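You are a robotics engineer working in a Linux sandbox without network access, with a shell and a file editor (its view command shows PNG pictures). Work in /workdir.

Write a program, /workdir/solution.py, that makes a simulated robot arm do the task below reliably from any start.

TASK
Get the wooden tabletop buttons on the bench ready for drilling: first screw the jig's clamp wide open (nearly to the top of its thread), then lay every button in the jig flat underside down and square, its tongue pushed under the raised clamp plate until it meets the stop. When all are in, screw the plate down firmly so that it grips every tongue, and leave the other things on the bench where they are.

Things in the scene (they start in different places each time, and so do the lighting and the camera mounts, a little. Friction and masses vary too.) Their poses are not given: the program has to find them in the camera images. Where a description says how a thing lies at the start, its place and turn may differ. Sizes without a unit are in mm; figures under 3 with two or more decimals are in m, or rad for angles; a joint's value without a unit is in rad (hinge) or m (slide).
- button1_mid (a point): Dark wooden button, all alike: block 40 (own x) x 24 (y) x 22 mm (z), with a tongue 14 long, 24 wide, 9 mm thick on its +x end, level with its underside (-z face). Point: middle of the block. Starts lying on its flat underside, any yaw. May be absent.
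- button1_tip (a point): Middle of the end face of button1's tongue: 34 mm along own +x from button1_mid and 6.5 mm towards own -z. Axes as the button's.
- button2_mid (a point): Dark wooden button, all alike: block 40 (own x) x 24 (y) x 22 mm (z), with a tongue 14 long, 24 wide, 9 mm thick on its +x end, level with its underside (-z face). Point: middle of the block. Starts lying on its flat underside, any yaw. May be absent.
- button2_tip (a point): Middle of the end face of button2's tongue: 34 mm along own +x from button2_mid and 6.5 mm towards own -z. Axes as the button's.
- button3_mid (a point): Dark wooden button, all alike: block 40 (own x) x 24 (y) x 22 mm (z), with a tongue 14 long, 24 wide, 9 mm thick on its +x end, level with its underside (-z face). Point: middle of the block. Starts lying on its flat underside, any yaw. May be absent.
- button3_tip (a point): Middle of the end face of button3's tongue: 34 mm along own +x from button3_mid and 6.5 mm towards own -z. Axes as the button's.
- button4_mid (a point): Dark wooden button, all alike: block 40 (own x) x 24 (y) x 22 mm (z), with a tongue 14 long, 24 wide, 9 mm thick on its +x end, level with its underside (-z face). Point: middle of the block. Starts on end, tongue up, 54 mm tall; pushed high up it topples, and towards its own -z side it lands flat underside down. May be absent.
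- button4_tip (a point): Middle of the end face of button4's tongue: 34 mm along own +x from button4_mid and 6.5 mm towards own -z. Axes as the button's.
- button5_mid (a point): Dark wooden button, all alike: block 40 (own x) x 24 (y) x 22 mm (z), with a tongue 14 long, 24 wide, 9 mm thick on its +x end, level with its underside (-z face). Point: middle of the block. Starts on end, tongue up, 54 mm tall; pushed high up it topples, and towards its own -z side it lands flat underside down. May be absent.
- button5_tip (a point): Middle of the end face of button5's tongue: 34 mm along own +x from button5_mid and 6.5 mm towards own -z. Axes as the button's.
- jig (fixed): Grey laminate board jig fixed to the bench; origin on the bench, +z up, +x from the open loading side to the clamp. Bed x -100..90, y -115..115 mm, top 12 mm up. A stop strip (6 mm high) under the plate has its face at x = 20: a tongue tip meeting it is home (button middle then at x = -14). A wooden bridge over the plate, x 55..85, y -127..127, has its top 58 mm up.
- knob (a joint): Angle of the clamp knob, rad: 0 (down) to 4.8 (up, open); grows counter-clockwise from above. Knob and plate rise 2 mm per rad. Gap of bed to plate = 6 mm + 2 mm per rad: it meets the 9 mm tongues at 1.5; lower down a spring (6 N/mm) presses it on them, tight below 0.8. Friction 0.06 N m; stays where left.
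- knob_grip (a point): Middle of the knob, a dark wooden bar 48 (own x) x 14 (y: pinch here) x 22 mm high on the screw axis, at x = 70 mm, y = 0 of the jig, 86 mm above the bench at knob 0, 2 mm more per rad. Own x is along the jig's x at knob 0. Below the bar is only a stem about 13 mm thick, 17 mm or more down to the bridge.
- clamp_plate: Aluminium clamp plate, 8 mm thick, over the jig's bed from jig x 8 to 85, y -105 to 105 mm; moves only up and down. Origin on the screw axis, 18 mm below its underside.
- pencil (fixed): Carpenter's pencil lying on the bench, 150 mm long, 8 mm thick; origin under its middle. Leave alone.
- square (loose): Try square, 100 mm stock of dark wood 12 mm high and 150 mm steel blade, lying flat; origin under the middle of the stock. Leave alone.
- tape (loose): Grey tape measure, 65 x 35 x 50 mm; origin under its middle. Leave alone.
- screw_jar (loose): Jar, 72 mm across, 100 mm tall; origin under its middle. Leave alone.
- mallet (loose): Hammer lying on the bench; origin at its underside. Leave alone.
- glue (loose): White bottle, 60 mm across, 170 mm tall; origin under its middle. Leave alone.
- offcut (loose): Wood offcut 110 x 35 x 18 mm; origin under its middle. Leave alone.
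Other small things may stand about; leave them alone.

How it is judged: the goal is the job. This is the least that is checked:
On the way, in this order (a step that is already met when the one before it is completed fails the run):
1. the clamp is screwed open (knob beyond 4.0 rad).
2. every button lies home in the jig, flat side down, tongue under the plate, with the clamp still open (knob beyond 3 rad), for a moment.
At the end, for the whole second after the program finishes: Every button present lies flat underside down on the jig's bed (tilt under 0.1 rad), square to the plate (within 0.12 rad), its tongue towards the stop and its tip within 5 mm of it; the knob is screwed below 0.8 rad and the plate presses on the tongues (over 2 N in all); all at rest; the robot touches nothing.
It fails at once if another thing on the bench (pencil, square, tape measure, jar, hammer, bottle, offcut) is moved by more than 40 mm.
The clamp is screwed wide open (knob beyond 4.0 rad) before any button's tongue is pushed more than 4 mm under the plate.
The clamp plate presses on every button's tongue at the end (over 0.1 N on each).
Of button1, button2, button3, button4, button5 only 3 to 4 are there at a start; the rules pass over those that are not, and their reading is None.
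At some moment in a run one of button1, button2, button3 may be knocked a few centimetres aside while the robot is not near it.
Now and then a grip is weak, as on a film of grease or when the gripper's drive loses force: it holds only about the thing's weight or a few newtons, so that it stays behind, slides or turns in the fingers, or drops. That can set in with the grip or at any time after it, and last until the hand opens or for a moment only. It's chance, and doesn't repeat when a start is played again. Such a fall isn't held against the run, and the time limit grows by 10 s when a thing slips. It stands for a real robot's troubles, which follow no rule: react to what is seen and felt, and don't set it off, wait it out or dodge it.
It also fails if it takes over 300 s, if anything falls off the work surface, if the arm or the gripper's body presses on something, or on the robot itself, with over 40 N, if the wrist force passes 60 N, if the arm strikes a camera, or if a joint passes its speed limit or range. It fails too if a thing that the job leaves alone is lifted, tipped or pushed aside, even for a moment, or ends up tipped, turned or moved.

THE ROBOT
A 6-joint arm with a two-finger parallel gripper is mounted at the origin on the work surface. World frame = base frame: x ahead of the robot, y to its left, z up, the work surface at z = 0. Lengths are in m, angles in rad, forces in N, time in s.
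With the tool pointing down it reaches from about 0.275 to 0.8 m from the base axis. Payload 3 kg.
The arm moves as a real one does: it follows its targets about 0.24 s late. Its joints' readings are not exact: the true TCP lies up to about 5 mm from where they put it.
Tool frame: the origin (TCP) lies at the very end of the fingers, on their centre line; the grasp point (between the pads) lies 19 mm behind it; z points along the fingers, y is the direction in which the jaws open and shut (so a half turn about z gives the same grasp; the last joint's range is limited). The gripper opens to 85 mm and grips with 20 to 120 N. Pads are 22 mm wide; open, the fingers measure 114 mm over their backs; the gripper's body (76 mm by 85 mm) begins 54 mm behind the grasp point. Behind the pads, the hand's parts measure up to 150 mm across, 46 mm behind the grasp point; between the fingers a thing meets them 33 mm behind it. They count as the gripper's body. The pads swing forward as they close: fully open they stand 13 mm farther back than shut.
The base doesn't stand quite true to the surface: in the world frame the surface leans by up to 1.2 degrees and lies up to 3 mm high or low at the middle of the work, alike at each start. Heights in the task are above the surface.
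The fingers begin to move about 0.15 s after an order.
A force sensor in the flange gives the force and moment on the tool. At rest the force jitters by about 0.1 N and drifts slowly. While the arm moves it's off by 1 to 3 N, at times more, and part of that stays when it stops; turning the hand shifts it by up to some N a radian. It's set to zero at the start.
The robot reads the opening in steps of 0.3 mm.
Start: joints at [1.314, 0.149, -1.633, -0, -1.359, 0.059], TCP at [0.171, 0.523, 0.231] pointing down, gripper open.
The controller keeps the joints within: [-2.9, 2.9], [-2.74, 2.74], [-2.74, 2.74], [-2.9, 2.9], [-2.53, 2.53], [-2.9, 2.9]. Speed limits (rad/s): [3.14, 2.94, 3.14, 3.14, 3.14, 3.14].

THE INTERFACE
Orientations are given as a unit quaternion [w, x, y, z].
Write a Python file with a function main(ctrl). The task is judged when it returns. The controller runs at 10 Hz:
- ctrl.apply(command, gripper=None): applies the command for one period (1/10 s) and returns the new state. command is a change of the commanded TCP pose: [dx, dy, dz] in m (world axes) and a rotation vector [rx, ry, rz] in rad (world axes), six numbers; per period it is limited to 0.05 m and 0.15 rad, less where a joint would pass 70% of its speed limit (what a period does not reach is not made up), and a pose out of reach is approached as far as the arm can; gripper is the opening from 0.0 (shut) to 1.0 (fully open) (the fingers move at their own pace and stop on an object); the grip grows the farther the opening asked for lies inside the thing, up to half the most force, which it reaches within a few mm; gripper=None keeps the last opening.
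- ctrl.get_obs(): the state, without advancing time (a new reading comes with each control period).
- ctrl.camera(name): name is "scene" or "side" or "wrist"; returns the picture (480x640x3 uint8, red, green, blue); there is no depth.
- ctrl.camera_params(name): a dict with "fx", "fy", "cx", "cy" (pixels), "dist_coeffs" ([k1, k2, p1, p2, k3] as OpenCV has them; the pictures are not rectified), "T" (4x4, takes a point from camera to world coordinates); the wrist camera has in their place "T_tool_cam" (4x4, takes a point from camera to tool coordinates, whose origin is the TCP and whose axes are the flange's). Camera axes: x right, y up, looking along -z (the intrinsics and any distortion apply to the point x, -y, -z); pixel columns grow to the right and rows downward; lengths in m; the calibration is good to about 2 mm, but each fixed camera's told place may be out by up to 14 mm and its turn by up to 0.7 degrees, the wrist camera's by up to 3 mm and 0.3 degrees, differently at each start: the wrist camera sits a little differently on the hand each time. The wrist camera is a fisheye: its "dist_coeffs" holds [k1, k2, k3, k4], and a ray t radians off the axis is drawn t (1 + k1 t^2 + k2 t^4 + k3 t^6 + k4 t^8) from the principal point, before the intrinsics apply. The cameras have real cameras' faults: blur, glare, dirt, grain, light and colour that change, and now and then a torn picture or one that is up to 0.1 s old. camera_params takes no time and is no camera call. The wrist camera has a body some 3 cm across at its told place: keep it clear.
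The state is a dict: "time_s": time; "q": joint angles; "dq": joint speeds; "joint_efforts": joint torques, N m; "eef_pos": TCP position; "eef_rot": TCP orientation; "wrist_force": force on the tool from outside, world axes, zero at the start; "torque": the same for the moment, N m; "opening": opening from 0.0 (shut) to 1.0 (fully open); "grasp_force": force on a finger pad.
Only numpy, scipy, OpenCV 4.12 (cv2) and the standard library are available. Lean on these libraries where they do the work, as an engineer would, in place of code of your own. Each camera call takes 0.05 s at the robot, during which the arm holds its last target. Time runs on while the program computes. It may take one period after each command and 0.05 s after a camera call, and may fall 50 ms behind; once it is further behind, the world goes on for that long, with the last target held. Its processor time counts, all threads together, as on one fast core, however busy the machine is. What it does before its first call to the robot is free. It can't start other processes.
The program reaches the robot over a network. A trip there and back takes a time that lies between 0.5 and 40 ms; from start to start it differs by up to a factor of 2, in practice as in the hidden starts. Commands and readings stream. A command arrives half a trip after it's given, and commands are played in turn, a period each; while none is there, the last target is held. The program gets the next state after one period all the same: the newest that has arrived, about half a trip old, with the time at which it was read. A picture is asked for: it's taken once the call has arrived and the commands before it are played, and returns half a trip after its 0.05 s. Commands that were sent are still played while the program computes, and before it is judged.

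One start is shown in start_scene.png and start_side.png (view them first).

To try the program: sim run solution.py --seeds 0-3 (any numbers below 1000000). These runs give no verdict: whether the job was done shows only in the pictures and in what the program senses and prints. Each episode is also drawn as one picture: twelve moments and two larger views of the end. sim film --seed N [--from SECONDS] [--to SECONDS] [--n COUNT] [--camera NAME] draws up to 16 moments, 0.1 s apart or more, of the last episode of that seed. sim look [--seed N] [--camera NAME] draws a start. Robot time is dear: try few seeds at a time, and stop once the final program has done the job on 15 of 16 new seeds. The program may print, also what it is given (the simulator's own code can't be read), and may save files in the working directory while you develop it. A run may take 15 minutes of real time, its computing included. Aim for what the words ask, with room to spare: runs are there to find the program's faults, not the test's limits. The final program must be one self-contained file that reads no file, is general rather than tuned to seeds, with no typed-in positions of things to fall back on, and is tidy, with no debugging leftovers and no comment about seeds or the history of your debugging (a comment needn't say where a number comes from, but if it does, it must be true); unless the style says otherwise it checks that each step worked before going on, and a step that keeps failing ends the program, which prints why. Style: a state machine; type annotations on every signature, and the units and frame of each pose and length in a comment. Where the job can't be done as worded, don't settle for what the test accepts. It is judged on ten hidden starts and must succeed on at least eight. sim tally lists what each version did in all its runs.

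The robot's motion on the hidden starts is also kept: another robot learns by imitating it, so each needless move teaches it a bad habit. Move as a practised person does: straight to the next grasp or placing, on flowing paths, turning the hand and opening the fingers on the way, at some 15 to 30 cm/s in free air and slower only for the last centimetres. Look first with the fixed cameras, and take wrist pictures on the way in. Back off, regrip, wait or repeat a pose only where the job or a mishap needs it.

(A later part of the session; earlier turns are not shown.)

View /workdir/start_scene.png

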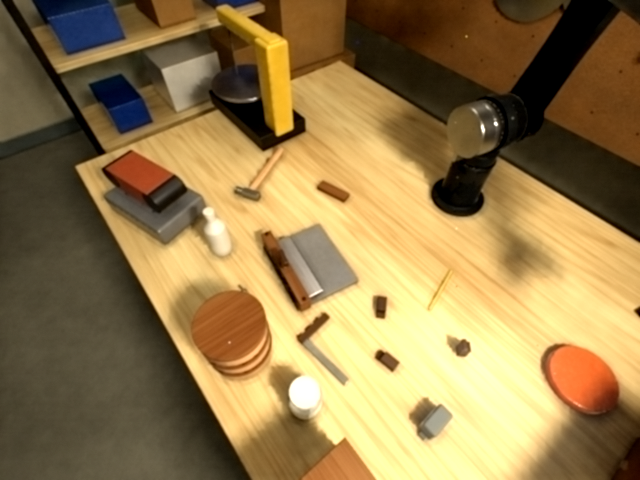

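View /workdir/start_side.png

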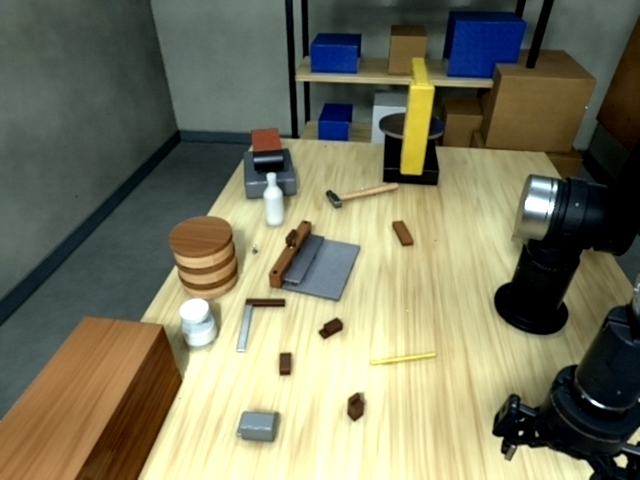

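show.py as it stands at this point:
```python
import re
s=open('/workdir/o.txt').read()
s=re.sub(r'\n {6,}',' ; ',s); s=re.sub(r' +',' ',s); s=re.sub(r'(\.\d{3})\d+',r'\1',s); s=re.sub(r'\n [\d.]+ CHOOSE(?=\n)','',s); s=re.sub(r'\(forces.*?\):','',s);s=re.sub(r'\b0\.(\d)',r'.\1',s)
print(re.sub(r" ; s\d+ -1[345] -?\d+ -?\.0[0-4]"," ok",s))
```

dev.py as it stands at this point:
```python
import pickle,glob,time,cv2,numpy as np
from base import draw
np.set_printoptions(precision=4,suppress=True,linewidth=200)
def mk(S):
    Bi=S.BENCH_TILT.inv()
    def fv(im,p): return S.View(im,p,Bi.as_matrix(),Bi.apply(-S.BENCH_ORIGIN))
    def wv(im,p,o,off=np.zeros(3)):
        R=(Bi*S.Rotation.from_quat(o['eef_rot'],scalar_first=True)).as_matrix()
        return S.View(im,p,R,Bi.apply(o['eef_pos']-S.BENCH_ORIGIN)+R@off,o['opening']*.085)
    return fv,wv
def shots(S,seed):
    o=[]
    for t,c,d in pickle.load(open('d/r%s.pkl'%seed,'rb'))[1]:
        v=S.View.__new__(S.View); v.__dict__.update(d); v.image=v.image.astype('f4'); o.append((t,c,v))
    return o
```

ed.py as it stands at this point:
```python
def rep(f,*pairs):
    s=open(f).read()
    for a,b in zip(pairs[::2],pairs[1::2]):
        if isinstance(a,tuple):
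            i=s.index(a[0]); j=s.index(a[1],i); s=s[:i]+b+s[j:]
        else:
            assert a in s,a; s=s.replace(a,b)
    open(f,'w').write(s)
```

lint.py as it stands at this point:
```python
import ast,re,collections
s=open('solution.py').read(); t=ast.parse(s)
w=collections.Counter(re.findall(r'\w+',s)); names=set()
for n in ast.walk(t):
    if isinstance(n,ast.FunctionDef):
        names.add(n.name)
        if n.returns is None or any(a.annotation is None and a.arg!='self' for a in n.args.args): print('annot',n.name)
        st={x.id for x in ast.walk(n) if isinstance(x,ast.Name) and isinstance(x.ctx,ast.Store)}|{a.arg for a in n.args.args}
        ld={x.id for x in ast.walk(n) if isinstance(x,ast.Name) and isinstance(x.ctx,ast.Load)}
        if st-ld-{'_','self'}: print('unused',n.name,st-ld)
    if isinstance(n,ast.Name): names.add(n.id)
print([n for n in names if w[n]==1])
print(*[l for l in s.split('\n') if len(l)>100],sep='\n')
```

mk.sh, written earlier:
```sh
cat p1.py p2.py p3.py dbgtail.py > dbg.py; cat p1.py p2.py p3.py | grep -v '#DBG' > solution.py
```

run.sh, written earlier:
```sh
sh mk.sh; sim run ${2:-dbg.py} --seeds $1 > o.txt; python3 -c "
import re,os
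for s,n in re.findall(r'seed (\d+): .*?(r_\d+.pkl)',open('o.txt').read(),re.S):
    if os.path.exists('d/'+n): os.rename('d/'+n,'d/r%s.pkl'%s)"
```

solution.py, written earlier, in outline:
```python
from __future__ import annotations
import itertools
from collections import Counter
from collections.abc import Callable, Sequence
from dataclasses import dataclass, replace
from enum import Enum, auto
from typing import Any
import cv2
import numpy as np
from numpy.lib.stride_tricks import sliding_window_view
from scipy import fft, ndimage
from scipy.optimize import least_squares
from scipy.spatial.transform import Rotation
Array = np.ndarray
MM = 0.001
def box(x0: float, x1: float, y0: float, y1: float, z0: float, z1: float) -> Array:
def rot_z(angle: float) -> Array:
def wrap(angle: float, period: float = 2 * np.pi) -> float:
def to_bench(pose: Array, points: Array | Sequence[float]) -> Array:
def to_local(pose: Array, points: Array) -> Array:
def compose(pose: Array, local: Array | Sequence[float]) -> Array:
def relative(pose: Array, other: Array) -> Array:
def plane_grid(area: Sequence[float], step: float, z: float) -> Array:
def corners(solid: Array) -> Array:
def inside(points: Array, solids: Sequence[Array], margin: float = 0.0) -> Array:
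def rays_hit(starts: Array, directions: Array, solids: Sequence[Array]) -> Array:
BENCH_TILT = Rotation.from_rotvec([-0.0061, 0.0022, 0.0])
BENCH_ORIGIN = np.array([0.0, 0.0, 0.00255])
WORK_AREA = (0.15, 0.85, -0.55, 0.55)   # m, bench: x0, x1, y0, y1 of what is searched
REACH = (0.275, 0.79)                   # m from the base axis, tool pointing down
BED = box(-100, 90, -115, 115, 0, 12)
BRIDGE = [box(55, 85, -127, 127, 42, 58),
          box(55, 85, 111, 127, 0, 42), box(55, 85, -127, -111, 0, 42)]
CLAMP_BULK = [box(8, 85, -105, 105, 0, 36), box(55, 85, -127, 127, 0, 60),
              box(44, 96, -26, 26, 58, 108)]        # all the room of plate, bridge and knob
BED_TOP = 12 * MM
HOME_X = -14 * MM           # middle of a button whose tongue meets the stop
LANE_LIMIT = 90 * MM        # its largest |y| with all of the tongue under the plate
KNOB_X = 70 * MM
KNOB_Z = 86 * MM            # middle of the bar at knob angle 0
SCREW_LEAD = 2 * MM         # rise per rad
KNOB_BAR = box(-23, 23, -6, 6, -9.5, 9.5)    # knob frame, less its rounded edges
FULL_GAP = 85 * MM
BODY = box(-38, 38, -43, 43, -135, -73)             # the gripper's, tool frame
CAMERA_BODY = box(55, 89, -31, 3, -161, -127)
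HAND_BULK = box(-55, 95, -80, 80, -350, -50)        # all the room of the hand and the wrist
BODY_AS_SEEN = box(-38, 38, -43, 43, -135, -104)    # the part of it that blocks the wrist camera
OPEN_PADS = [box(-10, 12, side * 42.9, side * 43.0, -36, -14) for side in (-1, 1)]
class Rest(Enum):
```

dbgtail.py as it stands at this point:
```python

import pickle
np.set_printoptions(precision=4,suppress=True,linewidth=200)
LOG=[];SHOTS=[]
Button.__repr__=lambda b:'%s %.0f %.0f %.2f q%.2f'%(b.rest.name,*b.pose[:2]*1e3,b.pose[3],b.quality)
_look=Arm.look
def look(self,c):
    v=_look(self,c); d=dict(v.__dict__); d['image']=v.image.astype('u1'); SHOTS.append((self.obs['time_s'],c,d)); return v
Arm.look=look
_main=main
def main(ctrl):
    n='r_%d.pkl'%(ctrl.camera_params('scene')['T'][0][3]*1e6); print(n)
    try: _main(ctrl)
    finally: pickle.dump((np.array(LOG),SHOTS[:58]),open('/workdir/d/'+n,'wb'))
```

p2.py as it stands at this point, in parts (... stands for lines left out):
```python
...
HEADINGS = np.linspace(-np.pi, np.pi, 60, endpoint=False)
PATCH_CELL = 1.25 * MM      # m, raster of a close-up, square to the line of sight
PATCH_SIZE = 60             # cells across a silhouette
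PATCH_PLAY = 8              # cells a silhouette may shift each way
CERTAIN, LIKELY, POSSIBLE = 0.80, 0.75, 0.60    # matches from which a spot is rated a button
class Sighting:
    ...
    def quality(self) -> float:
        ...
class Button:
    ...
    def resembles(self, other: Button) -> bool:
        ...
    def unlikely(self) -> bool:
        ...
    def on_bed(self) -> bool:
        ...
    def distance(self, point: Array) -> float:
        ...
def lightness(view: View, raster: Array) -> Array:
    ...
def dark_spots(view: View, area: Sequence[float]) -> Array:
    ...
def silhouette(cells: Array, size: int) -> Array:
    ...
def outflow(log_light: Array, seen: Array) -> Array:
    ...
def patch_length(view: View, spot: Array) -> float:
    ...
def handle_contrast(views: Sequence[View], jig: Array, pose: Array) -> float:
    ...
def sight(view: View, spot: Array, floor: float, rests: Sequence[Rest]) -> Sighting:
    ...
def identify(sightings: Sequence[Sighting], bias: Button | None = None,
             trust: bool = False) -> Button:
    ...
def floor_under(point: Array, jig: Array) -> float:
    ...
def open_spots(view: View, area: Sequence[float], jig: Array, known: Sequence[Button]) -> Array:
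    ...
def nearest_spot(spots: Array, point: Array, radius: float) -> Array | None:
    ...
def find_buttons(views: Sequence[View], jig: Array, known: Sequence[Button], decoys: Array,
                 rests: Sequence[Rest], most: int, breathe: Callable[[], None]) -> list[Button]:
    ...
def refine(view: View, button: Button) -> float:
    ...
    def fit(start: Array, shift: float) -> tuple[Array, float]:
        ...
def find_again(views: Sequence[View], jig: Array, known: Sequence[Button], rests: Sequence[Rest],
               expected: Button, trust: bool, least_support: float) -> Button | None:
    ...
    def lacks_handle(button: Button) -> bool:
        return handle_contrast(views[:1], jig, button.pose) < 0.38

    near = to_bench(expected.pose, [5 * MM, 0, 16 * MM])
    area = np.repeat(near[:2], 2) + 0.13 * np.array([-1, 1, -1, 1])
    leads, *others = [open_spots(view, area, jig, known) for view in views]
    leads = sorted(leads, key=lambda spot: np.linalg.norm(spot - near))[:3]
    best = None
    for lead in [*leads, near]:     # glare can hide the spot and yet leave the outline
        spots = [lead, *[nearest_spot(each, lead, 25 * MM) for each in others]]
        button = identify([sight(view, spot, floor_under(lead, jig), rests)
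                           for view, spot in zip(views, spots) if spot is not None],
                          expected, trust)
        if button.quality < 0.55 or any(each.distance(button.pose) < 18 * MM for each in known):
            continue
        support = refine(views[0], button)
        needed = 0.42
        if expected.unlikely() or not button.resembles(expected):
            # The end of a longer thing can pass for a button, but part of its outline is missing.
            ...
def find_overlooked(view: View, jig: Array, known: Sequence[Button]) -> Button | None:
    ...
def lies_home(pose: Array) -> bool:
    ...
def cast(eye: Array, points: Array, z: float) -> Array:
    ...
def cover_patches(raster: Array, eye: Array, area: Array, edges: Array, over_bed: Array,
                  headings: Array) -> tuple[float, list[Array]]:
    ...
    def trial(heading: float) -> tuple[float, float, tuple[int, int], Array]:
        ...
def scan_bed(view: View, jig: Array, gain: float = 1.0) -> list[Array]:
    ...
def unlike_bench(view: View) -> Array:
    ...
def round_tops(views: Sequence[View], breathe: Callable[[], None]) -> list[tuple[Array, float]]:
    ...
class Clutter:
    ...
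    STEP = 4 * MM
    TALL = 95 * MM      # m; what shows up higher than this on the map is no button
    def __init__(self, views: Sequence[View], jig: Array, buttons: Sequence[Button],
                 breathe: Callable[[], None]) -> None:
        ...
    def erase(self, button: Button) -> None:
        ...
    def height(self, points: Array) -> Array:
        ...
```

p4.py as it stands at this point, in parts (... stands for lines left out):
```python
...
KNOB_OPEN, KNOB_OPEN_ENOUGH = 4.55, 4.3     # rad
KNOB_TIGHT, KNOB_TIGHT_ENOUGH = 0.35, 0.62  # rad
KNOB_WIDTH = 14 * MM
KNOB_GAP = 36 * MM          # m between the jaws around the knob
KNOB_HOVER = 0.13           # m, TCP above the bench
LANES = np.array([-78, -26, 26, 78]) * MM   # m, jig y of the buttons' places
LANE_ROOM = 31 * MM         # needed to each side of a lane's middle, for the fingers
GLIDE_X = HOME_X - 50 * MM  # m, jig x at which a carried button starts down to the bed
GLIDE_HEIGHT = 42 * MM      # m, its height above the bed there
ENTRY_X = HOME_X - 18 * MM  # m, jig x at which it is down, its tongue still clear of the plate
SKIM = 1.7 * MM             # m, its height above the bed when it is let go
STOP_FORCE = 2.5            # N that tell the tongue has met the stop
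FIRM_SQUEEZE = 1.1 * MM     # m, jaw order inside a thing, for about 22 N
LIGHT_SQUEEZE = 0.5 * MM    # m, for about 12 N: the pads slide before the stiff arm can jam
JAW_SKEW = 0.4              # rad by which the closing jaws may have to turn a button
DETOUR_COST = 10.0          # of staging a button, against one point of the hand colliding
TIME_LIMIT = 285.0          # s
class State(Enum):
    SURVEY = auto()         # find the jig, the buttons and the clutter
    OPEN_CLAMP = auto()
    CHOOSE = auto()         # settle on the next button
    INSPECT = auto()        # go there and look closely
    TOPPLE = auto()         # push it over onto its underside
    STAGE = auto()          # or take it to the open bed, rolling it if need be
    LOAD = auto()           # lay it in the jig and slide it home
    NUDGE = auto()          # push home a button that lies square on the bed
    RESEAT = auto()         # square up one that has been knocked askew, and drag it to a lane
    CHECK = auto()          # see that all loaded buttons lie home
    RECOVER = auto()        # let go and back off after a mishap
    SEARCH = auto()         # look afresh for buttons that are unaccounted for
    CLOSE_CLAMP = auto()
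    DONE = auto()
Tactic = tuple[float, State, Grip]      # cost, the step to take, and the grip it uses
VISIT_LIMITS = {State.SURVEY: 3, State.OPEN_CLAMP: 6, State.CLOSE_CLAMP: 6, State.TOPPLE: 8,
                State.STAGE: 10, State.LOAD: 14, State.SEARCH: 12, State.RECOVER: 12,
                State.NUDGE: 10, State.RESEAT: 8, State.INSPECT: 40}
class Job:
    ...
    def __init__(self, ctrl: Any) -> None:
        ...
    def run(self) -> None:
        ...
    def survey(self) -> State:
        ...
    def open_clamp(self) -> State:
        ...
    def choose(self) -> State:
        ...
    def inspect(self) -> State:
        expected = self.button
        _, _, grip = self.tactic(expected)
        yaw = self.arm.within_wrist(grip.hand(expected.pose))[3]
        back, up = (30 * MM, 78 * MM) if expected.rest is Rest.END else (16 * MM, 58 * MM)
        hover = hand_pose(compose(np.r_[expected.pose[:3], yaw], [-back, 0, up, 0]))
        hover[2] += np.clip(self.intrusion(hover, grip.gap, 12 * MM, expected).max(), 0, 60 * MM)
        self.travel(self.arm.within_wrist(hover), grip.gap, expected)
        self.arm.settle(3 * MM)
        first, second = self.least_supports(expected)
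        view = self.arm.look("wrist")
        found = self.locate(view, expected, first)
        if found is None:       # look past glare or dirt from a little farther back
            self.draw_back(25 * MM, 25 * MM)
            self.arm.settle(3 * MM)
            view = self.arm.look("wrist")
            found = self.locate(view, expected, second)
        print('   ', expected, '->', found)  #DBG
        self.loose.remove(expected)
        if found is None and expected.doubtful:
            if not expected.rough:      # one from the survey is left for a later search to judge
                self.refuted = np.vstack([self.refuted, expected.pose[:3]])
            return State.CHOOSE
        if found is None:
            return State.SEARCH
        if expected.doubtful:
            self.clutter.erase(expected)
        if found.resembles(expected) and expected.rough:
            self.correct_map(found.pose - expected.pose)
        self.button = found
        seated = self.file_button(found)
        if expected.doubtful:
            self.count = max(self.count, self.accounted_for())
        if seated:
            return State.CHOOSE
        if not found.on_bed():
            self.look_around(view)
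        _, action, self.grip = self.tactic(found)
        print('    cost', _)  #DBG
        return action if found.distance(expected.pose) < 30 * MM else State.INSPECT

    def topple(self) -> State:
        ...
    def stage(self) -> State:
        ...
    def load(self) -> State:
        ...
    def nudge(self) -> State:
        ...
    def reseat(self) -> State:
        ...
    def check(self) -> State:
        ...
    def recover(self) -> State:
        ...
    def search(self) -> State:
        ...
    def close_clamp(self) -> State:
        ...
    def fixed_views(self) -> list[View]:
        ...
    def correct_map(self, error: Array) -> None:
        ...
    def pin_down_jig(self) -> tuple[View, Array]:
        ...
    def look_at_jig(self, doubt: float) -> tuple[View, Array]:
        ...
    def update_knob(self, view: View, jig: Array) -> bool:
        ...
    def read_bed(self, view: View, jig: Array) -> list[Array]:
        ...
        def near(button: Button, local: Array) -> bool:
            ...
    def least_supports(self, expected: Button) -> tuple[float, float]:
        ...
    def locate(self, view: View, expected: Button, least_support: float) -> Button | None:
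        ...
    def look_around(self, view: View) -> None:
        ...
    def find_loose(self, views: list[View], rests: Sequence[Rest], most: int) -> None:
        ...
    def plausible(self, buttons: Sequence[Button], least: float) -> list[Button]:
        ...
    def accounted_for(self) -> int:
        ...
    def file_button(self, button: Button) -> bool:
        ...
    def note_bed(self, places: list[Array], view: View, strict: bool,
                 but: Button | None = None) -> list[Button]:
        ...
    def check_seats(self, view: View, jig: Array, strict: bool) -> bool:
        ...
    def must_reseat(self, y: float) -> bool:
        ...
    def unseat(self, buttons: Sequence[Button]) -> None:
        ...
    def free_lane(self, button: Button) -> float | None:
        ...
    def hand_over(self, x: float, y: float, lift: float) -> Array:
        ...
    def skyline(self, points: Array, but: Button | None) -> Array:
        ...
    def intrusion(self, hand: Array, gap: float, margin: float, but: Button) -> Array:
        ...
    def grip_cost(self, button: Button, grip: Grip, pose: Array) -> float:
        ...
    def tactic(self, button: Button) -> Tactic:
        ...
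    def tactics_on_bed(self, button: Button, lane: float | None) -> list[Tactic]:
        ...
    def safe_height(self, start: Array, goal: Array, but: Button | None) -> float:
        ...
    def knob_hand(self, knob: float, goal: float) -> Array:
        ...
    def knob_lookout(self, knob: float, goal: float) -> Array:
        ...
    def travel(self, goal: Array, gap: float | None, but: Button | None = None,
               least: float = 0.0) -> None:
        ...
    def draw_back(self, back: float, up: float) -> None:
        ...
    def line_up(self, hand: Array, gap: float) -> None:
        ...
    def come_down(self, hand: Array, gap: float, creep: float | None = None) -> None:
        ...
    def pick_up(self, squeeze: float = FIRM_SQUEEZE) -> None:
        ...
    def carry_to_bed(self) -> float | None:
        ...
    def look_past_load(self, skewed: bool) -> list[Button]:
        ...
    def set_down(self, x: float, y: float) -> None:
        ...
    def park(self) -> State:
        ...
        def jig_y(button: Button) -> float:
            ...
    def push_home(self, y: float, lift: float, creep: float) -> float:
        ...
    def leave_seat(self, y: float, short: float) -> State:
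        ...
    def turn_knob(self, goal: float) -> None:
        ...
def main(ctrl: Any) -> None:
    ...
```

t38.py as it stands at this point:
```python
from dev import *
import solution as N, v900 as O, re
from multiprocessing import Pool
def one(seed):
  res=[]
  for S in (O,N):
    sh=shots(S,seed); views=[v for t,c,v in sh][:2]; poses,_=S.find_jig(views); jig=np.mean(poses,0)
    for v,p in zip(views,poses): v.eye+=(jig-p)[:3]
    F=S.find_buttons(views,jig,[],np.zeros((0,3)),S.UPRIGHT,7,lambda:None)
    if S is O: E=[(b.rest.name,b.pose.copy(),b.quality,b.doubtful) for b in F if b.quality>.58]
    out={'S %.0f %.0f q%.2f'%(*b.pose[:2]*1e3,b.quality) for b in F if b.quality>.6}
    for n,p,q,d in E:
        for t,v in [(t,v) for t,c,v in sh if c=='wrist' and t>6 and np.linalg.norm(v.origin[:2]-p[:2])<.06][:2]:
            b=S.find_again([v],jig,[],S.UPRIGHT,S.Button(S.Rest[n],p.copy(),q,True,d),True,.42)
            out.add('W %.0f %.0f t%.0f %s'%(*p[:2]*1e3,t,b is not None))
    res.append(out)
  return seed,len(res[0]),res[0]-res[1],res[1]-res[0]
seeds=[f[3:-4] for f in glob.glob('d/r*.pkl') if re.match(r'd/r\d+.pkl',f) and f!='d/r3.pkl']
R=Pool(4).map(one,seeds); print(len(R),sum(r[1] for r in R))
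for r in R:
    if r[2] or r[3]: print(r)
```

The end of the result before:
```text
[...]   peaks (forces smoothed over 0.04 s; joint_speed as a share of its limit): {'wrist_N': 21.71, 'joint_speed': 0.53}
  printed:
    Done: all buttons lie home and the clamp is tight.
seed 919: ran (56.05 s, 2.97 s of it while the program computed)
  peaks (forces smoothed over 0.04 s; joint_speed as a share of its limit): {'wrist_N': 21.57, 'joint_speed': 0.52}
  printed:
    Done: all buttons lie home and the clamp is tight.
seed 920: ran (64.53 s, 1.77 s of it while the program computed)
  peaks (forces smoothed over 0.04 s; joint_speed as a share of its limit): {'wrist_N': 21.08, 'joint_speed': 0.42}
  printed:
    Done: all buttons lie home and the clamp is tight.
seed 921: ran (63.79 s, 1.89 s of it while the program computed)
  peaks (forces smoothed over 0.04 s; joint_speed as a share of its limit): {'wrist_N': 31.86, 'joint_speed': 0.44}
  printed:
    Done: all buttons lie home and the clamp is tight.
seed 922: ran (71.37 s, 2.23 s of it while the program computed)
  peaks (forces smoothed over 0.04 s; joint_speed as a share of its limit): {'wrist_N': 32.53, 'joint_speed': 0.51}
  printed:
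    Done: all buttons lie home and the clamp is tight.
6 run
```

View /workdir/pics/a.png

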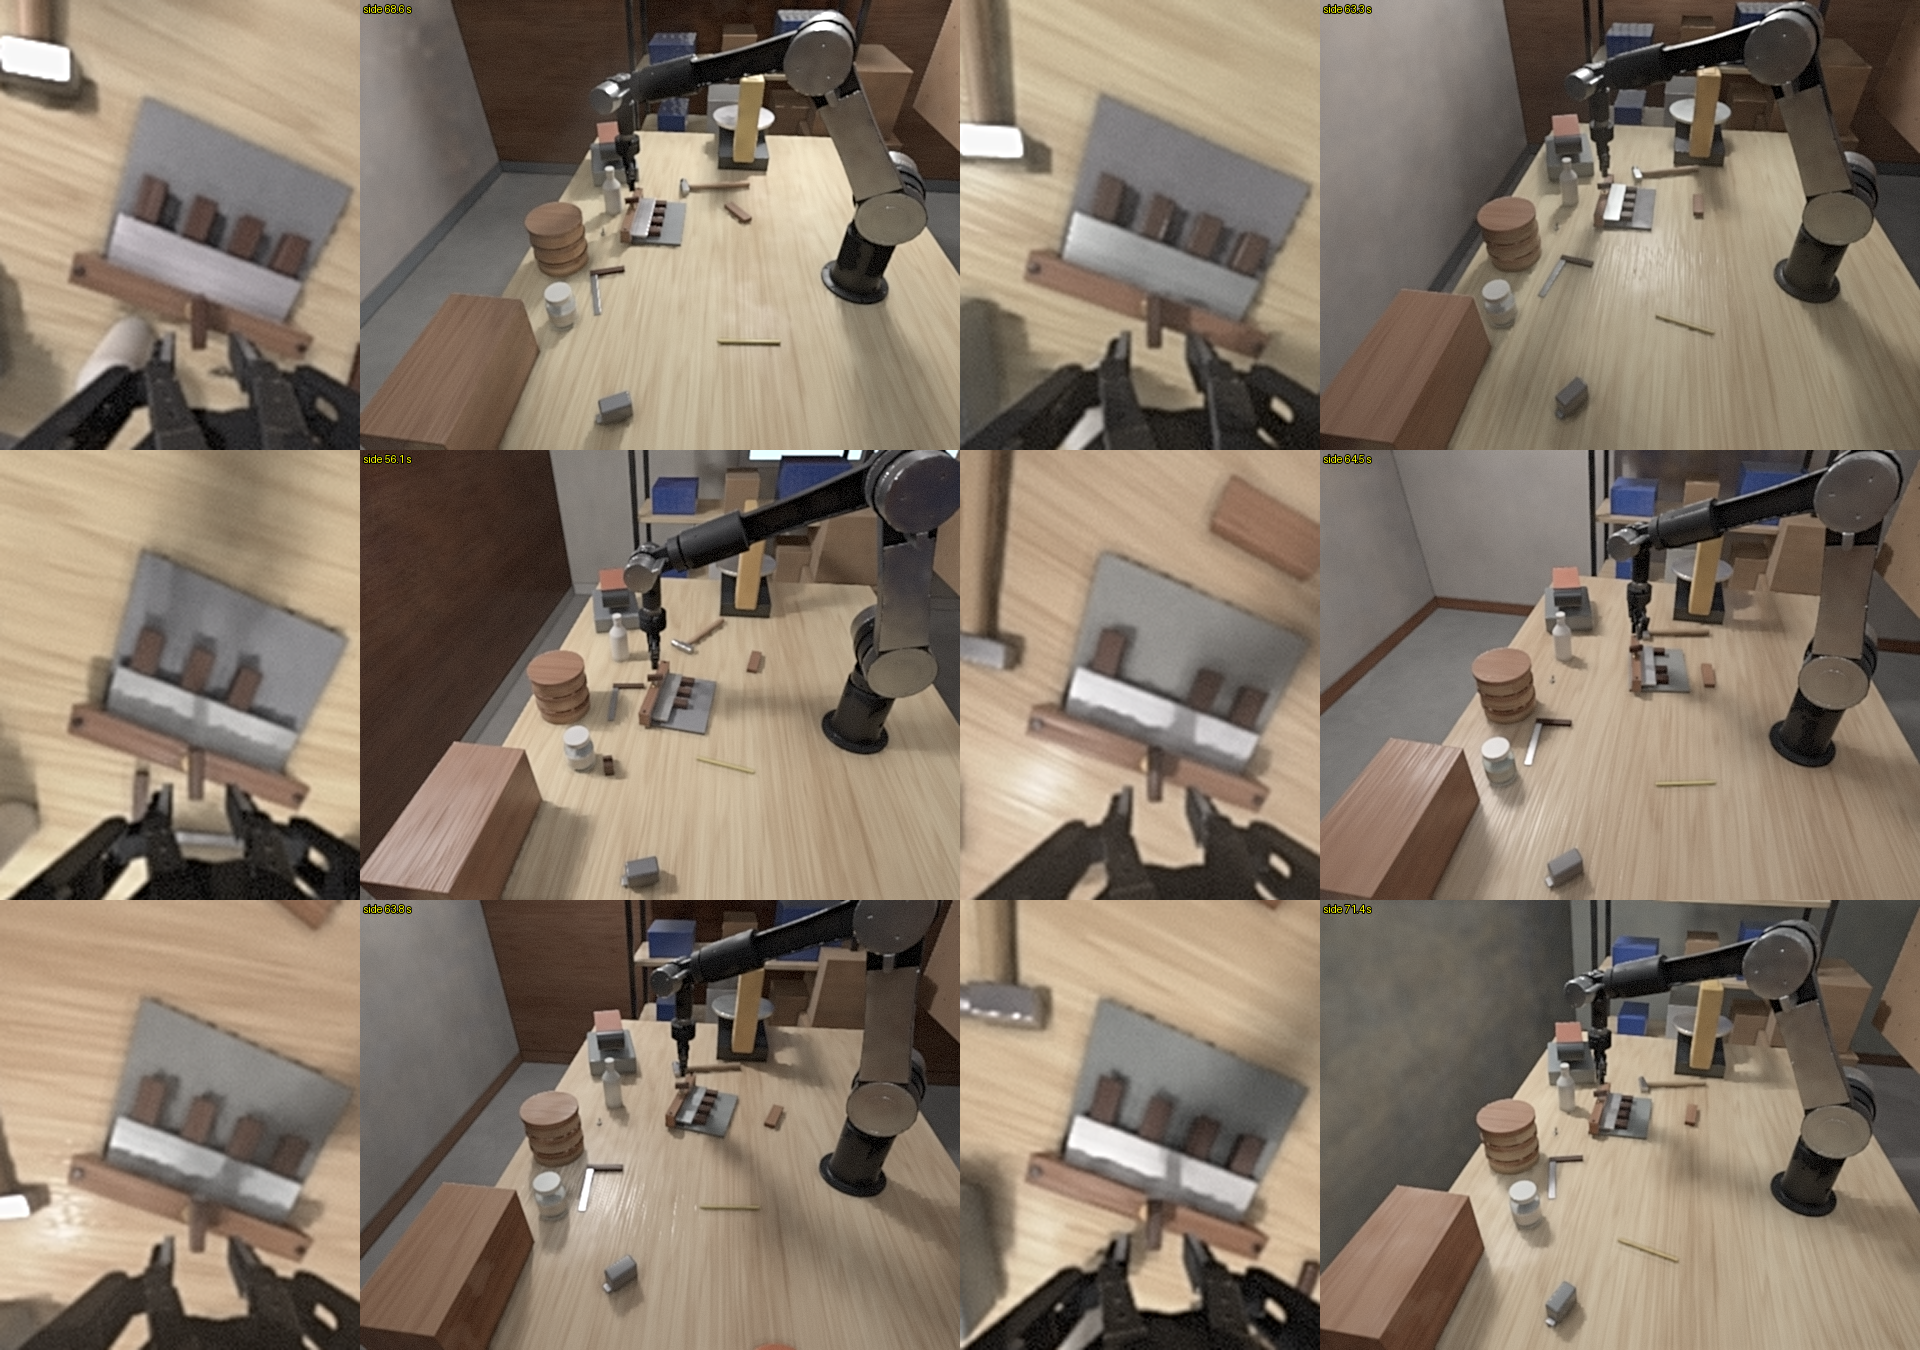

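```bash
cd /workdir && cp solution.py v912.py; sh run.sh 919; python3 show.py; cp $(ls -t pics/film_*_919.png | head -1) pics/a.png; grep -n "class Clutter" -A90 p2.py
```

View /workdir/pics/a.png

```text
seed 919: ran (55.92 s, 2.93 s of it while the program computed)
 peaks  {'wrist_N': 19.95, 'joint_speed': .52}
 printed:
 r_887449.pkl
 .0 SURVEY ; | [ .496 -.043 -0. -.113] | 1.083 | [ .001 .000 -.001] | FLAT 526 190 2.93 q0.91 | END 553 243 1.26 q0.89 | FLAT 563 397 -2.09 q0.83 | FLAT 645 221 -1.26 q0.79 | FLAT 260 -282 -1.88 q0.49 ; jig [ .496 -.063 -0. -.123] .69 ; knob 1.57 .89 .65
 4.0 OPEN_CLAMP ; grip 13.7 12 ; knob 4.54 4.49 .69
 10.5 INSPECT ; support .74/.42 FLAT 526 171 2.93 q0.91 -> FLAT 525 176 2.90 q0.75 ; support .73/.42 nb END 552 228 1.26 q0.89 -> END 553 228 1.20 q0.70 ; cost .0
 12.9 LOAD ; grip 23.4 22 ; short -.1
 19.9 CHECK ok
 19.9 INSPECT ; support .69/.42 END 552 228 1.26 q0.89 -> END 553 229 1.22 q0.74 ; direct .30 nb FLAT 645 207 -1.26 q0.79 -> None ; cost 7.0
 22.1 TOPPLE
 23.3 INSPECT ; support .68/.42 FLAT 564 258 1.22 q0.74 -> FLAT 564 257 1.21 q0.72 ; support .43/.42 nb FLAT 645 207 -1.26 q0.79 -> FLAT 652 209 -1.19 q0.59 ; cost 7.0
 24.1 LOAD ; grip 23.4 22 ok ; short -.4
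 31.7 CHECK ok ok
 31.8 INSPECT ; support .63/.42 FLAT 563 383 -2.09 q0.83 -> FLAT 565 386 -2.14 q0.71 ; cost .0
 34.8 LOAD ; grip 23.4 22 ok ok ; short .3
 41.7 CHECK ok ok ok
 41.8 INSPECT ; direct .34 surprise None ; support .52/.60 direct .34 direct .37 surprise None ; support .43/.60 direct .37 FLAT 647 210 -1.26 q0.79 -> None
 45.8 CHOOSE ; | FLAT 328 257 -1.26 q0.62 | FLAT 538 -452 -2.20 q0.27 | FLAT 157 305 1.88 q0.27 | FLAT 451 -561 -2.30 q0.18
 47.5 CLOSE_CLAMP ; grip 13.7 11 ; knob .37 .35 .7 ok ok ok
 Done: all buttons lie home and the clamp is tight.
seed 919 drawn, picture: /workdir/pics/film_192_919.png
1 run

473:class Clutter:
474-    """Height map of the things to leave alone: where no view sees through to bare bench."""
475-    STEP = 4 * MM
476-    TALL = 95 * MM      # m; what shows up higher than this on the map is no button
477-
478-    def __init__(self, views: Sequence[View], jig: Array, buttons: Sequence[Button],
479-                 breathe: Callable[[], None]) -> None:
480-        raster = plane_grid(WORK_AREA, self.STEP, 6 * MM)
481-        masks = [cv2.dilate(unlike_bench(view), np.ones((3, 3))) for view in views]
482-        breathe()
483-        filled = ~inside(to_local(jig, raster), [BED, *CLAMP_BULK], 20 * MM)
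484-        for button in buttons:
485-            filled &= ~inside(to_local(button.pose, raster), BUTTON[button.rest], 22 * MM)
486-        self.corner = raster[0, 0, :2].copy()       # m, bench
487-        self.heights = np.zeros(filled.shape)       # m above the bench
488-        for level in range(17):
489-            if level % 6 == 0:
490-                breathe()
491-            points = raster[filled] + [0, 0, 10 * MM * level]
492-            filled[filled] = np.all([ndimage.map_coordinates(
493-                mask, view.project(points).T[::-1], order=0, cval=1)
494-                for view, mask in zip(views, masks)], axis=0)
495-            self.heights[filled] = 10 * MM * (level + 1)
496-        broad = ndimage.grey_opening(ndimage.grey_closing(self.heights, 3), 6)
497-        self.heights = np.where(broad > 25 * MM, broad + 10 * MM,
498-                                self.heights.clip(0, 20 * MM))      # thin things are low
499-        for middle, radius in round_tops(views, breathe):
500-            within = np.linalg.norm((raster - middle)[..., :2], axis=2) < radius + 6 * MM
501-            self.heights[within] = middle[2] + radius / 2       # the rim may not be the highest
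502-
503-    def erase(self, button: Button) -> None:
504-        """Take a thing off the map that has turned out to be a button."""
505-        raster = plane_grid(WORK_AREA, self.STEP, button.pose[2])
506-        raster[..., :2] += self.corner - raster[0, 0, :2]
507-        own = inside(to_local(button.pose, raster), BUTTON[button.rest], 22 * MM)
508-        self.heights[own & (self.heights < self.TALL)] = 0.0
509-
510-    def height(self, points: Array) -> Array:
511-        """Top (m) of the clutter at points (m, bench)."""
512-        cells = (points[:, :2] - self.corner) / self.STEP
513-        return ndimage.map_coordinates(self.heights, cells.T[::-1], order=0)
514-
515-
```

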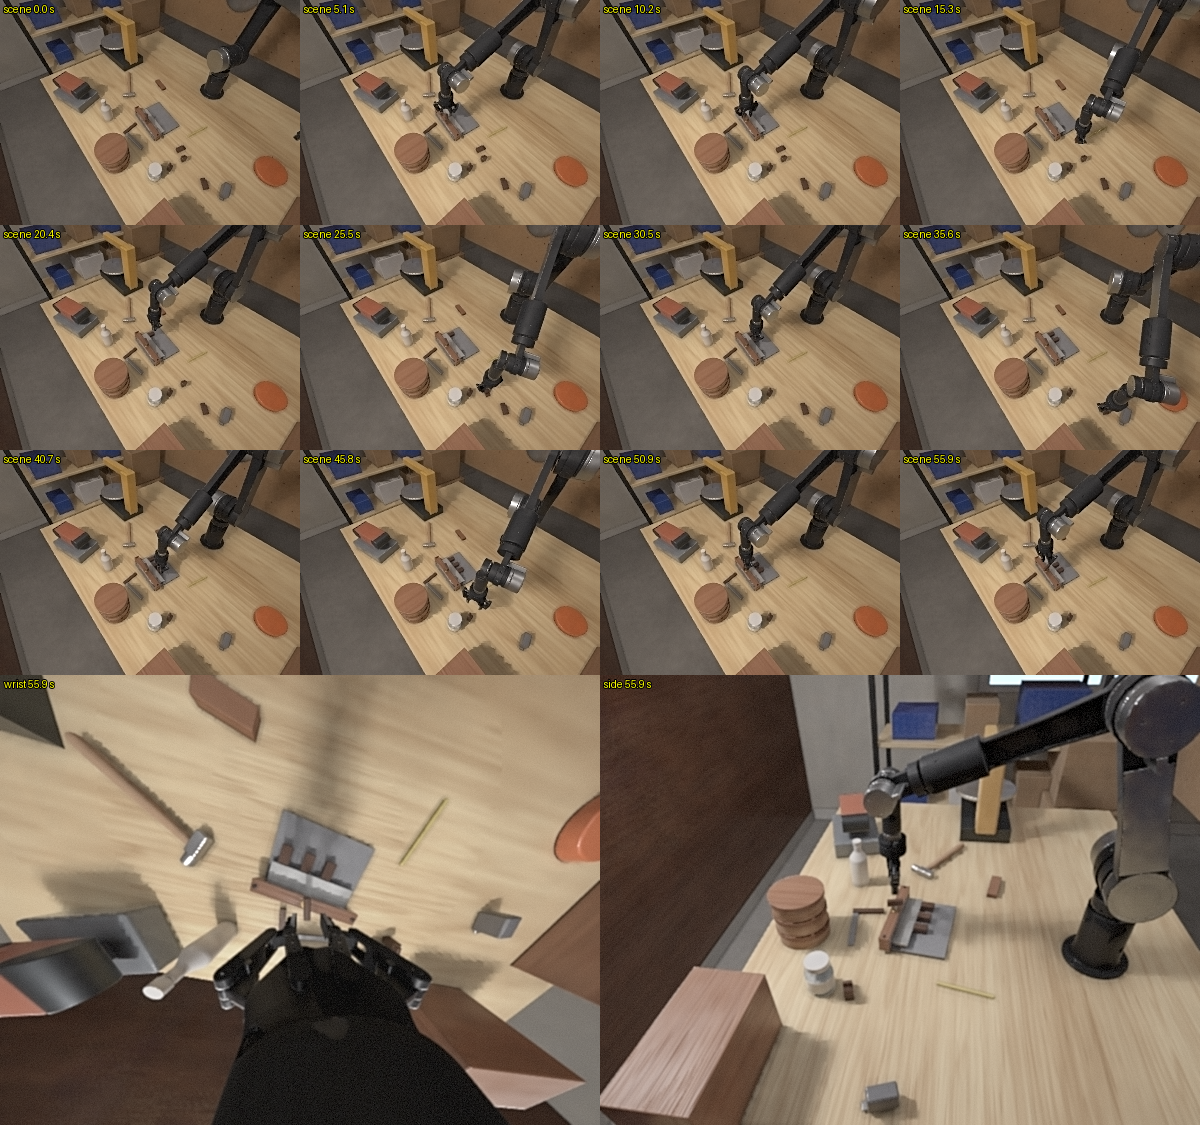

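```bash
cd /workdir && cat > t39.py <<'EOF'
from dev import *
import solution as S
from solution import *
sh=shots(S,919); o=[]
for t,c,v in sh:
    if 43<t<46 or t<.5 or 22<t<24.5:
        p=v.project(np.array([.648,.21,.012]))
        im=cv2.resize(cv2.getRectSubPix(v.image.astype('u1'),(200,150) if c=='wrist' else (100,75),tuple(map(float,p))),(400,300),interpolation=cv2.INTER_CUBIC)
        cv2.putText(im,'%s %.1f'%(c,t),(4,20),0,.6,(255,0,0),2); o.append(im); print(t,c,v.origin)
while len(o)%4:o.append(im*0)
cv2.imwrite('pics/a.png',np.vstack([np.hstack(o[i:i+4]) for i in range(0,len(o),4)])[...,::-1])
print(round_tops([v for t,c,v in sh[:2]],lambda:None))
EOF
python3 t39.py
```

View /workdir/pics/a.png

```text
0.1167 scene [0.171  0.5227 0.2333]
0.175 side [0.171  0.5227 0.2333]
22.075 wrist [0.5432 0.1992 0.0804]
24.0833 wrist [0.5585 0.2459 0.0588]
44.0083 wrist [0.6332 0.2045 0.0732]
44.2083 scene [0.6333 0.2054 0.0724]
44.2583 side [0.6334 0.2054 0.0724]
45.5917 wrist [0.6109 0.1987 0.0967]
45.7667 scene [0.61   0.1983 0.0967]
45.825 side [0.6099 0.1983 0.0968]
[(array([ 0.765, -0.435,  0.13 ]), np.float64(0.056)), (array([0.825, 0.015, 0.16 ]), np.float64(0.076)), (array([0.72 , 0.205, 0.1  ]), np.float64(0.032))]
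```

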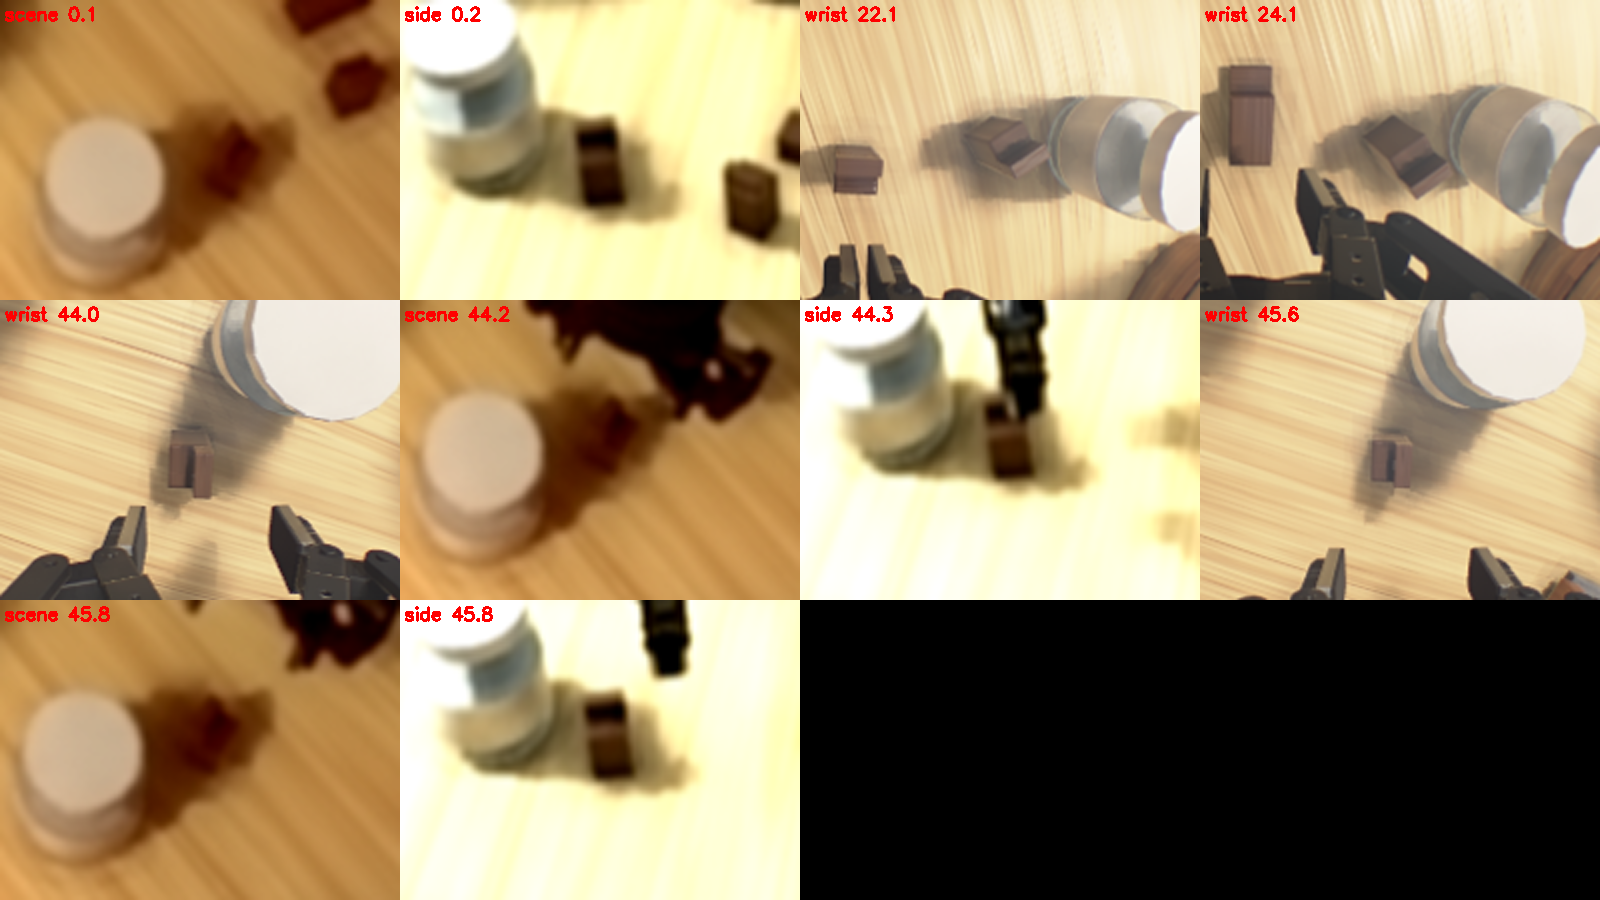

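```bash
cd /workdir && cat > t40.py <<'EOF'
from dev import *
import solution as S
from solution import *
Button.__repr__=lambda b:'%s %.0f %.0f %.2f q%.2f'%(b.rest.name,*b.pose[:2]*1e3,b.pose[3],b.quality)
sh=shots(S,919); jig=np.array([.496,-.063,0,-.123]); P=np.array([.648,.21,.016])
def sg(v,rests):
    sp=nearest_spot(open_spots(v,np.repeat(P[:2],2)+.13*np.array([-1,1,-1,1]),jig,[]),P,.04)
    if sp is None: print('nospot'); sp=P
    s=sight(v,sp,0.,rests); print('  ',sp,round(patch_length(v,sp),3),{r.name:(round(float(m.max()),2),round(float(HEADINGS[m.argmax()]),2)) for r,m in s.match.items()}); return s
for a,b in [(0,.5),(43.9,44.4),(45.5,46)]:
    V=[v for t,c,v in sh if a<t<b]; B=identify([sg(v,UPRIGHT) for v in V]); print(B,refine(V[0],B),B)
    if a:
      t=time.process_time()
      for h in np.arange(8)*np.pi/4:
        p,_=fit_outline(V[0],BUTTON[Rest.END],np.r_[.647,.21,0,h],[25*MM,25*MM,0,.4],2.5*MM); print(p,round(_,2))
      print(time.process_time()-t)
EOF
OMP_NUM_THREADS=1 python3 t40.py; sed -n 100,172p p1.py
```

```text
   [0.638 0.227 0.016] 0.093 {'FLAT': (0.68, -3.04), 'END': (0.72, 1.57)}
   [0.638 0.233 0.016] 0.055 {'FLAT': (0.84, -1.26), 'END': (0.82, 1.88)}
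END 642 232 -1.42 q0.76 0.7583733797073364 END 642 232 -1.42 q0.76
   [0.635 0.212 0.016] 0.094 {'FLAT': (0.55, -1.68), 'END': (0.63, -1.26)}
nospot
   [0.648 0.21  0.016] inf {'FLAT': (0.0, -1.47), 'END': (0.0, -2.93)}
nospot
   [0.648 0.21  0.016] inf {'FLAT': (0.27, 2.93), 'END': (0.23, 2.3)}
END 644 216 -1.29 q0.58 0.5195083618164062 END 644 216 -1.29 q0.58
[ 0.628   0.2213 -0.      0.1975] 0.43
[ 0.6278  0.2198 -0.      0.3421] 0.42
[0.6404 0.2249 0.     1.9561] 0.26
[0.631  0.2196 0.     1.9651] 0.36
[ 0.6271  0.2211 -0.      3.3046] 0.42
[0.6237 0.2172 0.     3.967 ] 0.25
[0.6366 0.2258 0.     5.1106] 0.28
[0.6267 0.22   0.     5.0291] 0.34
0.18146384100000001
   [0.635 0.212 0.016] 0.099 {'FLAT': (0.57, -1.36), 'END': (0.61, 0.31)}
nospot
   [0.648 0.21  0.016] inf {'FLAT': (0.24, 0.0), 'END': (0.14, 2.93)}
   [0.635 0.215 0.016] 0.092 {'FLAT': (0.59, -1.15), 'END': (0.61, 1.88)}
END 640 214 0.27 q0.58 0.4268781840801239 END 640 214 0.27 q0.58
[ 0.6218  0.2163 -0.     -0.2502] 0.27
[ 0.6328  0.2093 -0.      0.6015] 0.29
[ 0.6243  0.2205 -0.      1.6007] 0.43
[ 0.6325  0.2091 -0.      2.3068] 0.3
[0.6451 0.218  0.     3.0233] 0.37
[0.6359 0.2091 0.     4.2937] 0.27
[0.6705 0.1997 0.     5.1395] 0.31
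[ 0.635   0.2152 -0.      5.455 ] 0.31
0.15584072800000004
BENCH_ORIGIN = np.array([0.0, 0.0, 0.00255])
WORK_AREA = (0.15, 0.85, -0.55, 0.55)   # m, bench: x0, x1, y0, y1 of what is searched
REACH = (0.275, 0.79)                   # m from the base axis, tool pointing down

# Jig frame, m.
BED = box(-100, 90, -115, 115, 0, 12)
BRIDGE = [box(55, 85, -127, 127, 42, 58),
          box(55, 85, 111, 127, 0, 42), box(55, 85, -127, -111, 0, 42)]
CLAMP_BULK = [box(8, 85, -105, 105, 0, 36), box(55, 85, -127, 127, 0, 60),
              box(44, 96, -26, 26, 58, 108)]        # all the room of plate, bridge and knob
BED_TOP = 12 * MM
HOME_X = -14 * MM           # middle of a button whose tongue meets the stop
LANE_LIMIT = 90 * MM        # its largest |y| with all of the tongue under the plate
KNOB_X = 70 * MM
KNOB_Z = 86 * MM            # middle of the bar at knob angle 0
SCREW_LEAD = 2 * MM         # rise per rad
KNOB_BAR = box(-23, 23, -6, 6, -9.5, 9.5)    # knob frame, less its rounded edges

# The hand, m.
FULL_GAP = 85 * MM
BODY = box(-38, 38, -43, 43, -135, -73)             # the gripper's, tool frame
CAMERA_BODY = box(55, 89, -31, 3, -161, -127)
HAND_BULK = box(-55, 95, -80, 80, -350, -50)        # all the room of the hand and the wrist
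BODY_AS_SEEN = box(-38, 38, -43, 43, -135, -104)    # the part of it that blocks the wrist camera
# The open pads' inner faces as far as the wrist camera sees them, tool frame.
OPEN_PADS = [box(-10, 12, side * 42.9, side * 43.0, -36, -14) for side in (-1, 1)]


class Rest(Enum):
    """The face a button rests on."""
    FLAT = auto()       # underside down, heading along the tongue
    END = auto()        # tongue up, heading where the underside faces
    BACK = auto()       # underside up
    LEFT = auto()       # on a side, underside facing left of the tongue
    RIGHT = auto()      # on a side, underside facing right of the tongue


UPRIGHT = (Rest.FLAT, Rest.END)     # the rests that need no mishap

# Block and tongue (m, button frame).
BUTTON = {
    Rest.FLAT: [box(-20, 20, -12, 12, 0, 22), box(20, 34, -12, 12, 0, 9)],
    Rest.END: [box(-11, 11, -12, 12, 0, 40), box(2, 11, -12, 12, 40, 54)],
    Rest.BACK: [box(-20, 20, -12, 12, 0, 22), box(20, 34, -12, 12, 13, 22)],
    Rest.LEFT: [box(-20, 20, -11, 11, 0, 24), box(20, 34, 2, 11, 0, 24)],
    Rest.RIGHT: [box(-20, 20, -11, 11, 0, 24), box(20, 34, -11, -2, 0, 24)],
}
BUTTON_CORNERS = {rest: np.vstack([corners(solid) for solid in BUTTON[rest]]) for rest in Rest}
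FEWEST_BUTTONS, MOST_BUTTONS = 3, 4


def jig_solids(knob: float) -> list[Array]:
    """Bed, bridge and plate (m, jig frame) at a knob angle (rad)."""
    return [BED, *BRIDGE, box(8, 85, -105, 105, 18, 26) + [0, 0, SCREW_LEAD * knob]]


def knob_pose(jig: Array, knob: float) -> Array:
    """Bench pose (m, rad) of the middle of the knob's bar."""
    return compose(jig, [KNOB_X, 0.0, KNOB_Z + SCREW_LEAD * knob, knob])


def finger_solids(gap: float) -> list[Array]:
    """Pads, fingers and linkage (m, tool frame) with the jaws `gap` (m) apart."""
    half = gap / 2 / MM
    solids = []
    for side in (-1, 1):
        solids += [box(-11, 11, side * half, side * (half + 8), -12, 0),
                   box(-11, 11, side * half, side * (half + 15), -42, -12),
                   box(-18, 18, side * half, side * (half + 30), -60, -42),
                   box(-19, 19, side * half, side * (62 + 0.3 * half), -110, -60)]
    return solids
```

```bash
cd /workdir && cat > e.py <<'EOF'
from ed import rep
rep('p2.py',
"""        needed = 0.42
        if expected.unlikely() or not button.resembles(expected):
""",
"""        in_place = not expected.unlikely() and button.distance(expected.pose) < 20 * MM
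        if in_place and button.resembles(expected):
            needed = 0.42
        elif in_place and expected.rough and {button.rest, expected.rest} == set(UPRIGHT):
            needed = 0.47       # from afar, one on end and a flat one can look alike
        else:
""")
rep('p4.py',
"""        if found is None and expected.doubtful:
""",
"""        if found is None and expected.doubtful:
            print(f"The thing at {expected.pose[:2].round(2)} m is not taken for a button.")
""")
EOF
python3 e.py; sh mk.sh; python3 lint.py; sed -i 's/v900/v912/; s/b is not None))/b and b.rest.name+" %.1f"%b.pose[3]))/' t38.py; OMP_NUM_THREADS=1 python3 t38.py; sh run.sh 919; python3 show.py; sim tally | tail -12
```

```text
unused find_buttons {'match'}
['nudge', 'main', 'getattr', 'stage', 'open_clamp', 'property', 'inspect', 'recover', 'choose', 'close_clamp', 'reseat', 'topple']

60 446
seed 919: ran (69.04 s, 2.42 s of it while the program computed)
 peaks  {'wrist_N': 21.6, 'joint_speed': .52}
 printed:
 r_887449.pkl
 .0 SURVEY ; | [ .496 -.043 -0. -.113] | 1.083 | [ .001 .000 -.001] | FLAT 526 190 2.93 q0.91 | END 553 243 1.26 q0.89 | FLAT 563 397 -2.09 q0.83 | FLAT 645 221 -1.26 q0.79 | FLAT 260 -282 -1.88 q0.49 ; jig [ .496 -.063 0. -.123] .69 ; knob 1.57 .89 .65
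 4.0 OPEN_CLAMP ; grip 13.7 12 ; knob 4.54 4.57 .69
 10.5 INSPECT ; support .74/.42 FLAT 526 171 2.93 q0.91 -> FLAT 525 176 2.90 q0.74 ; support .73/.42 nb END 552 228 1.26 q0.89 -> END 553 228 1.20 q0.69 ; cost .0
 12.9 LOAD ; grip 23.4 22 ; short -.2
 20.0 CHECK ok
 20.0 INSPECT ; support .69/.42 END 552 228 1.26 q0.89 -> END 553 229 1.22 q0.75 ; direct .29 nb FLAT 645 207 -1.26 q0.79 -> None ; cost 7.0
 22.2 TOPPLE
 23.4 INSPECT ; support .68/.42 FLAT 564 258 1.22 q0.75 -> FLAT 564 257 1.21 q0.72 ; support .44/.42 nb FLAT 645 207 -1.26 q0.79 -> FLAT 650 212 -1.18 q0.57 ; cost 8.0
 24.1 LOAD ; grip 23.4 22 ok ; short -.4
 31.8 CHECK ok ok
 31.9 INSPECT ; support .62/.42 FLAT 563 383 -2.09 q0.83 -> FLAT 565 386 -2.14 q0.71 ; cost .0
 34.9 LOAD ; grip 23.4 22 ok ok ; short .3
 41.9 CHECK ok ok ok
 42.0 INSPECT ; direct .33 surprise None ; support .52/.47 direct .33 FLAT 647 210 -1.26 q0.79 -> END 644 216 -1.29 q0.59 ; cost 28.819
 44.5 STAGE ; grip 21.3 23
 50.6 INSPECT ; support .70/.42 END 426 24 -.12 q0.59 -> END 427 23 -.12 q0.77 ; cost .0
 52.6 TOPPLE
 53.8 INSPECT ok ; s65 -14 -26 -.05 ok ; s69 -50 77 .00 ; FLAT 457 20 -.12 q0.77 -> FLAT 456 19 -.12 q0.00 ; cost .0
 54.5 NUDGE ; short .1
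 59.2 CHECK ok ok ok ok
 59.3 CHOOSE ; 
 59.8 CLOSE_CLAMP ; grip 13.7 12 ; knob .37 .35 .67 ok ok ok ok
 Done: all buttons lie home and the clamp is tight.
seed 919 drawn, picture: /workdir/pics/film_193_919.png
1 run

version 40, solution.py: 6 runs, on seeds 700-705; peak wrist force 24 N, highest fall 4 mm, largest shift of a thing to be left alone 0 mm
version 41, dbg.py: 1 runs, on seeds 702; peak wrist force 22 N, highest fall 3 mm, largest shift of a thing to be left alone 0 mm
version 42, dbg.py: 1 runs, on seeds 702; peak wrist force 21 N, highest fall 4 mm, largest shift of a thing to be left alone 0 mm
version 43, solution.py: 6 runs, on seeds 800-805; peak wrist force 66 N, highest fall 4 mm, largest shift of a thing to be left alone 0 mm
version 44, dbg.py: 2 runs, on seeds 801,803; peak wrist force 67 N, highest fall 4 mm, largest shift of a thing to be left alone 0 mm
version 45, dbg.py: 2 runs, on seeds 801,803; peak wrist force 41 N, highest fall 4 mm, largest shift of a thing to be left alone 0 mm
version 46, dbg.py: 2 runs, on seeds 801,911; peak wrist force 62 N, highest fall 1 mm, largest shift of a thing to be left alone 366 mm
version 47, solution.py: 12 runs, on seeds 900-911; peak wrist force 60 N, highest fall 4 mm, largest shift of a thing to be left alone 357 mm
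version 48, solution.py: 12 runs, on seeds 911-922; peak wrist force 32 N, highest fall 4 mm, largest shift of a thing to be left alone 0 mm
version 49, dbg.py: 1 runs, on seeds 919; peak wrist force 20 N, highest fall 2 mm, largest shift of a thing to be left alone 0 mm
version 50, dbg.py: 1 runs, on seeds 919; peak wrist force 22 N, highest fall 4 mm, largest shift of a thing to be left alone 0 mm
The program as it stands hasn't run.
```

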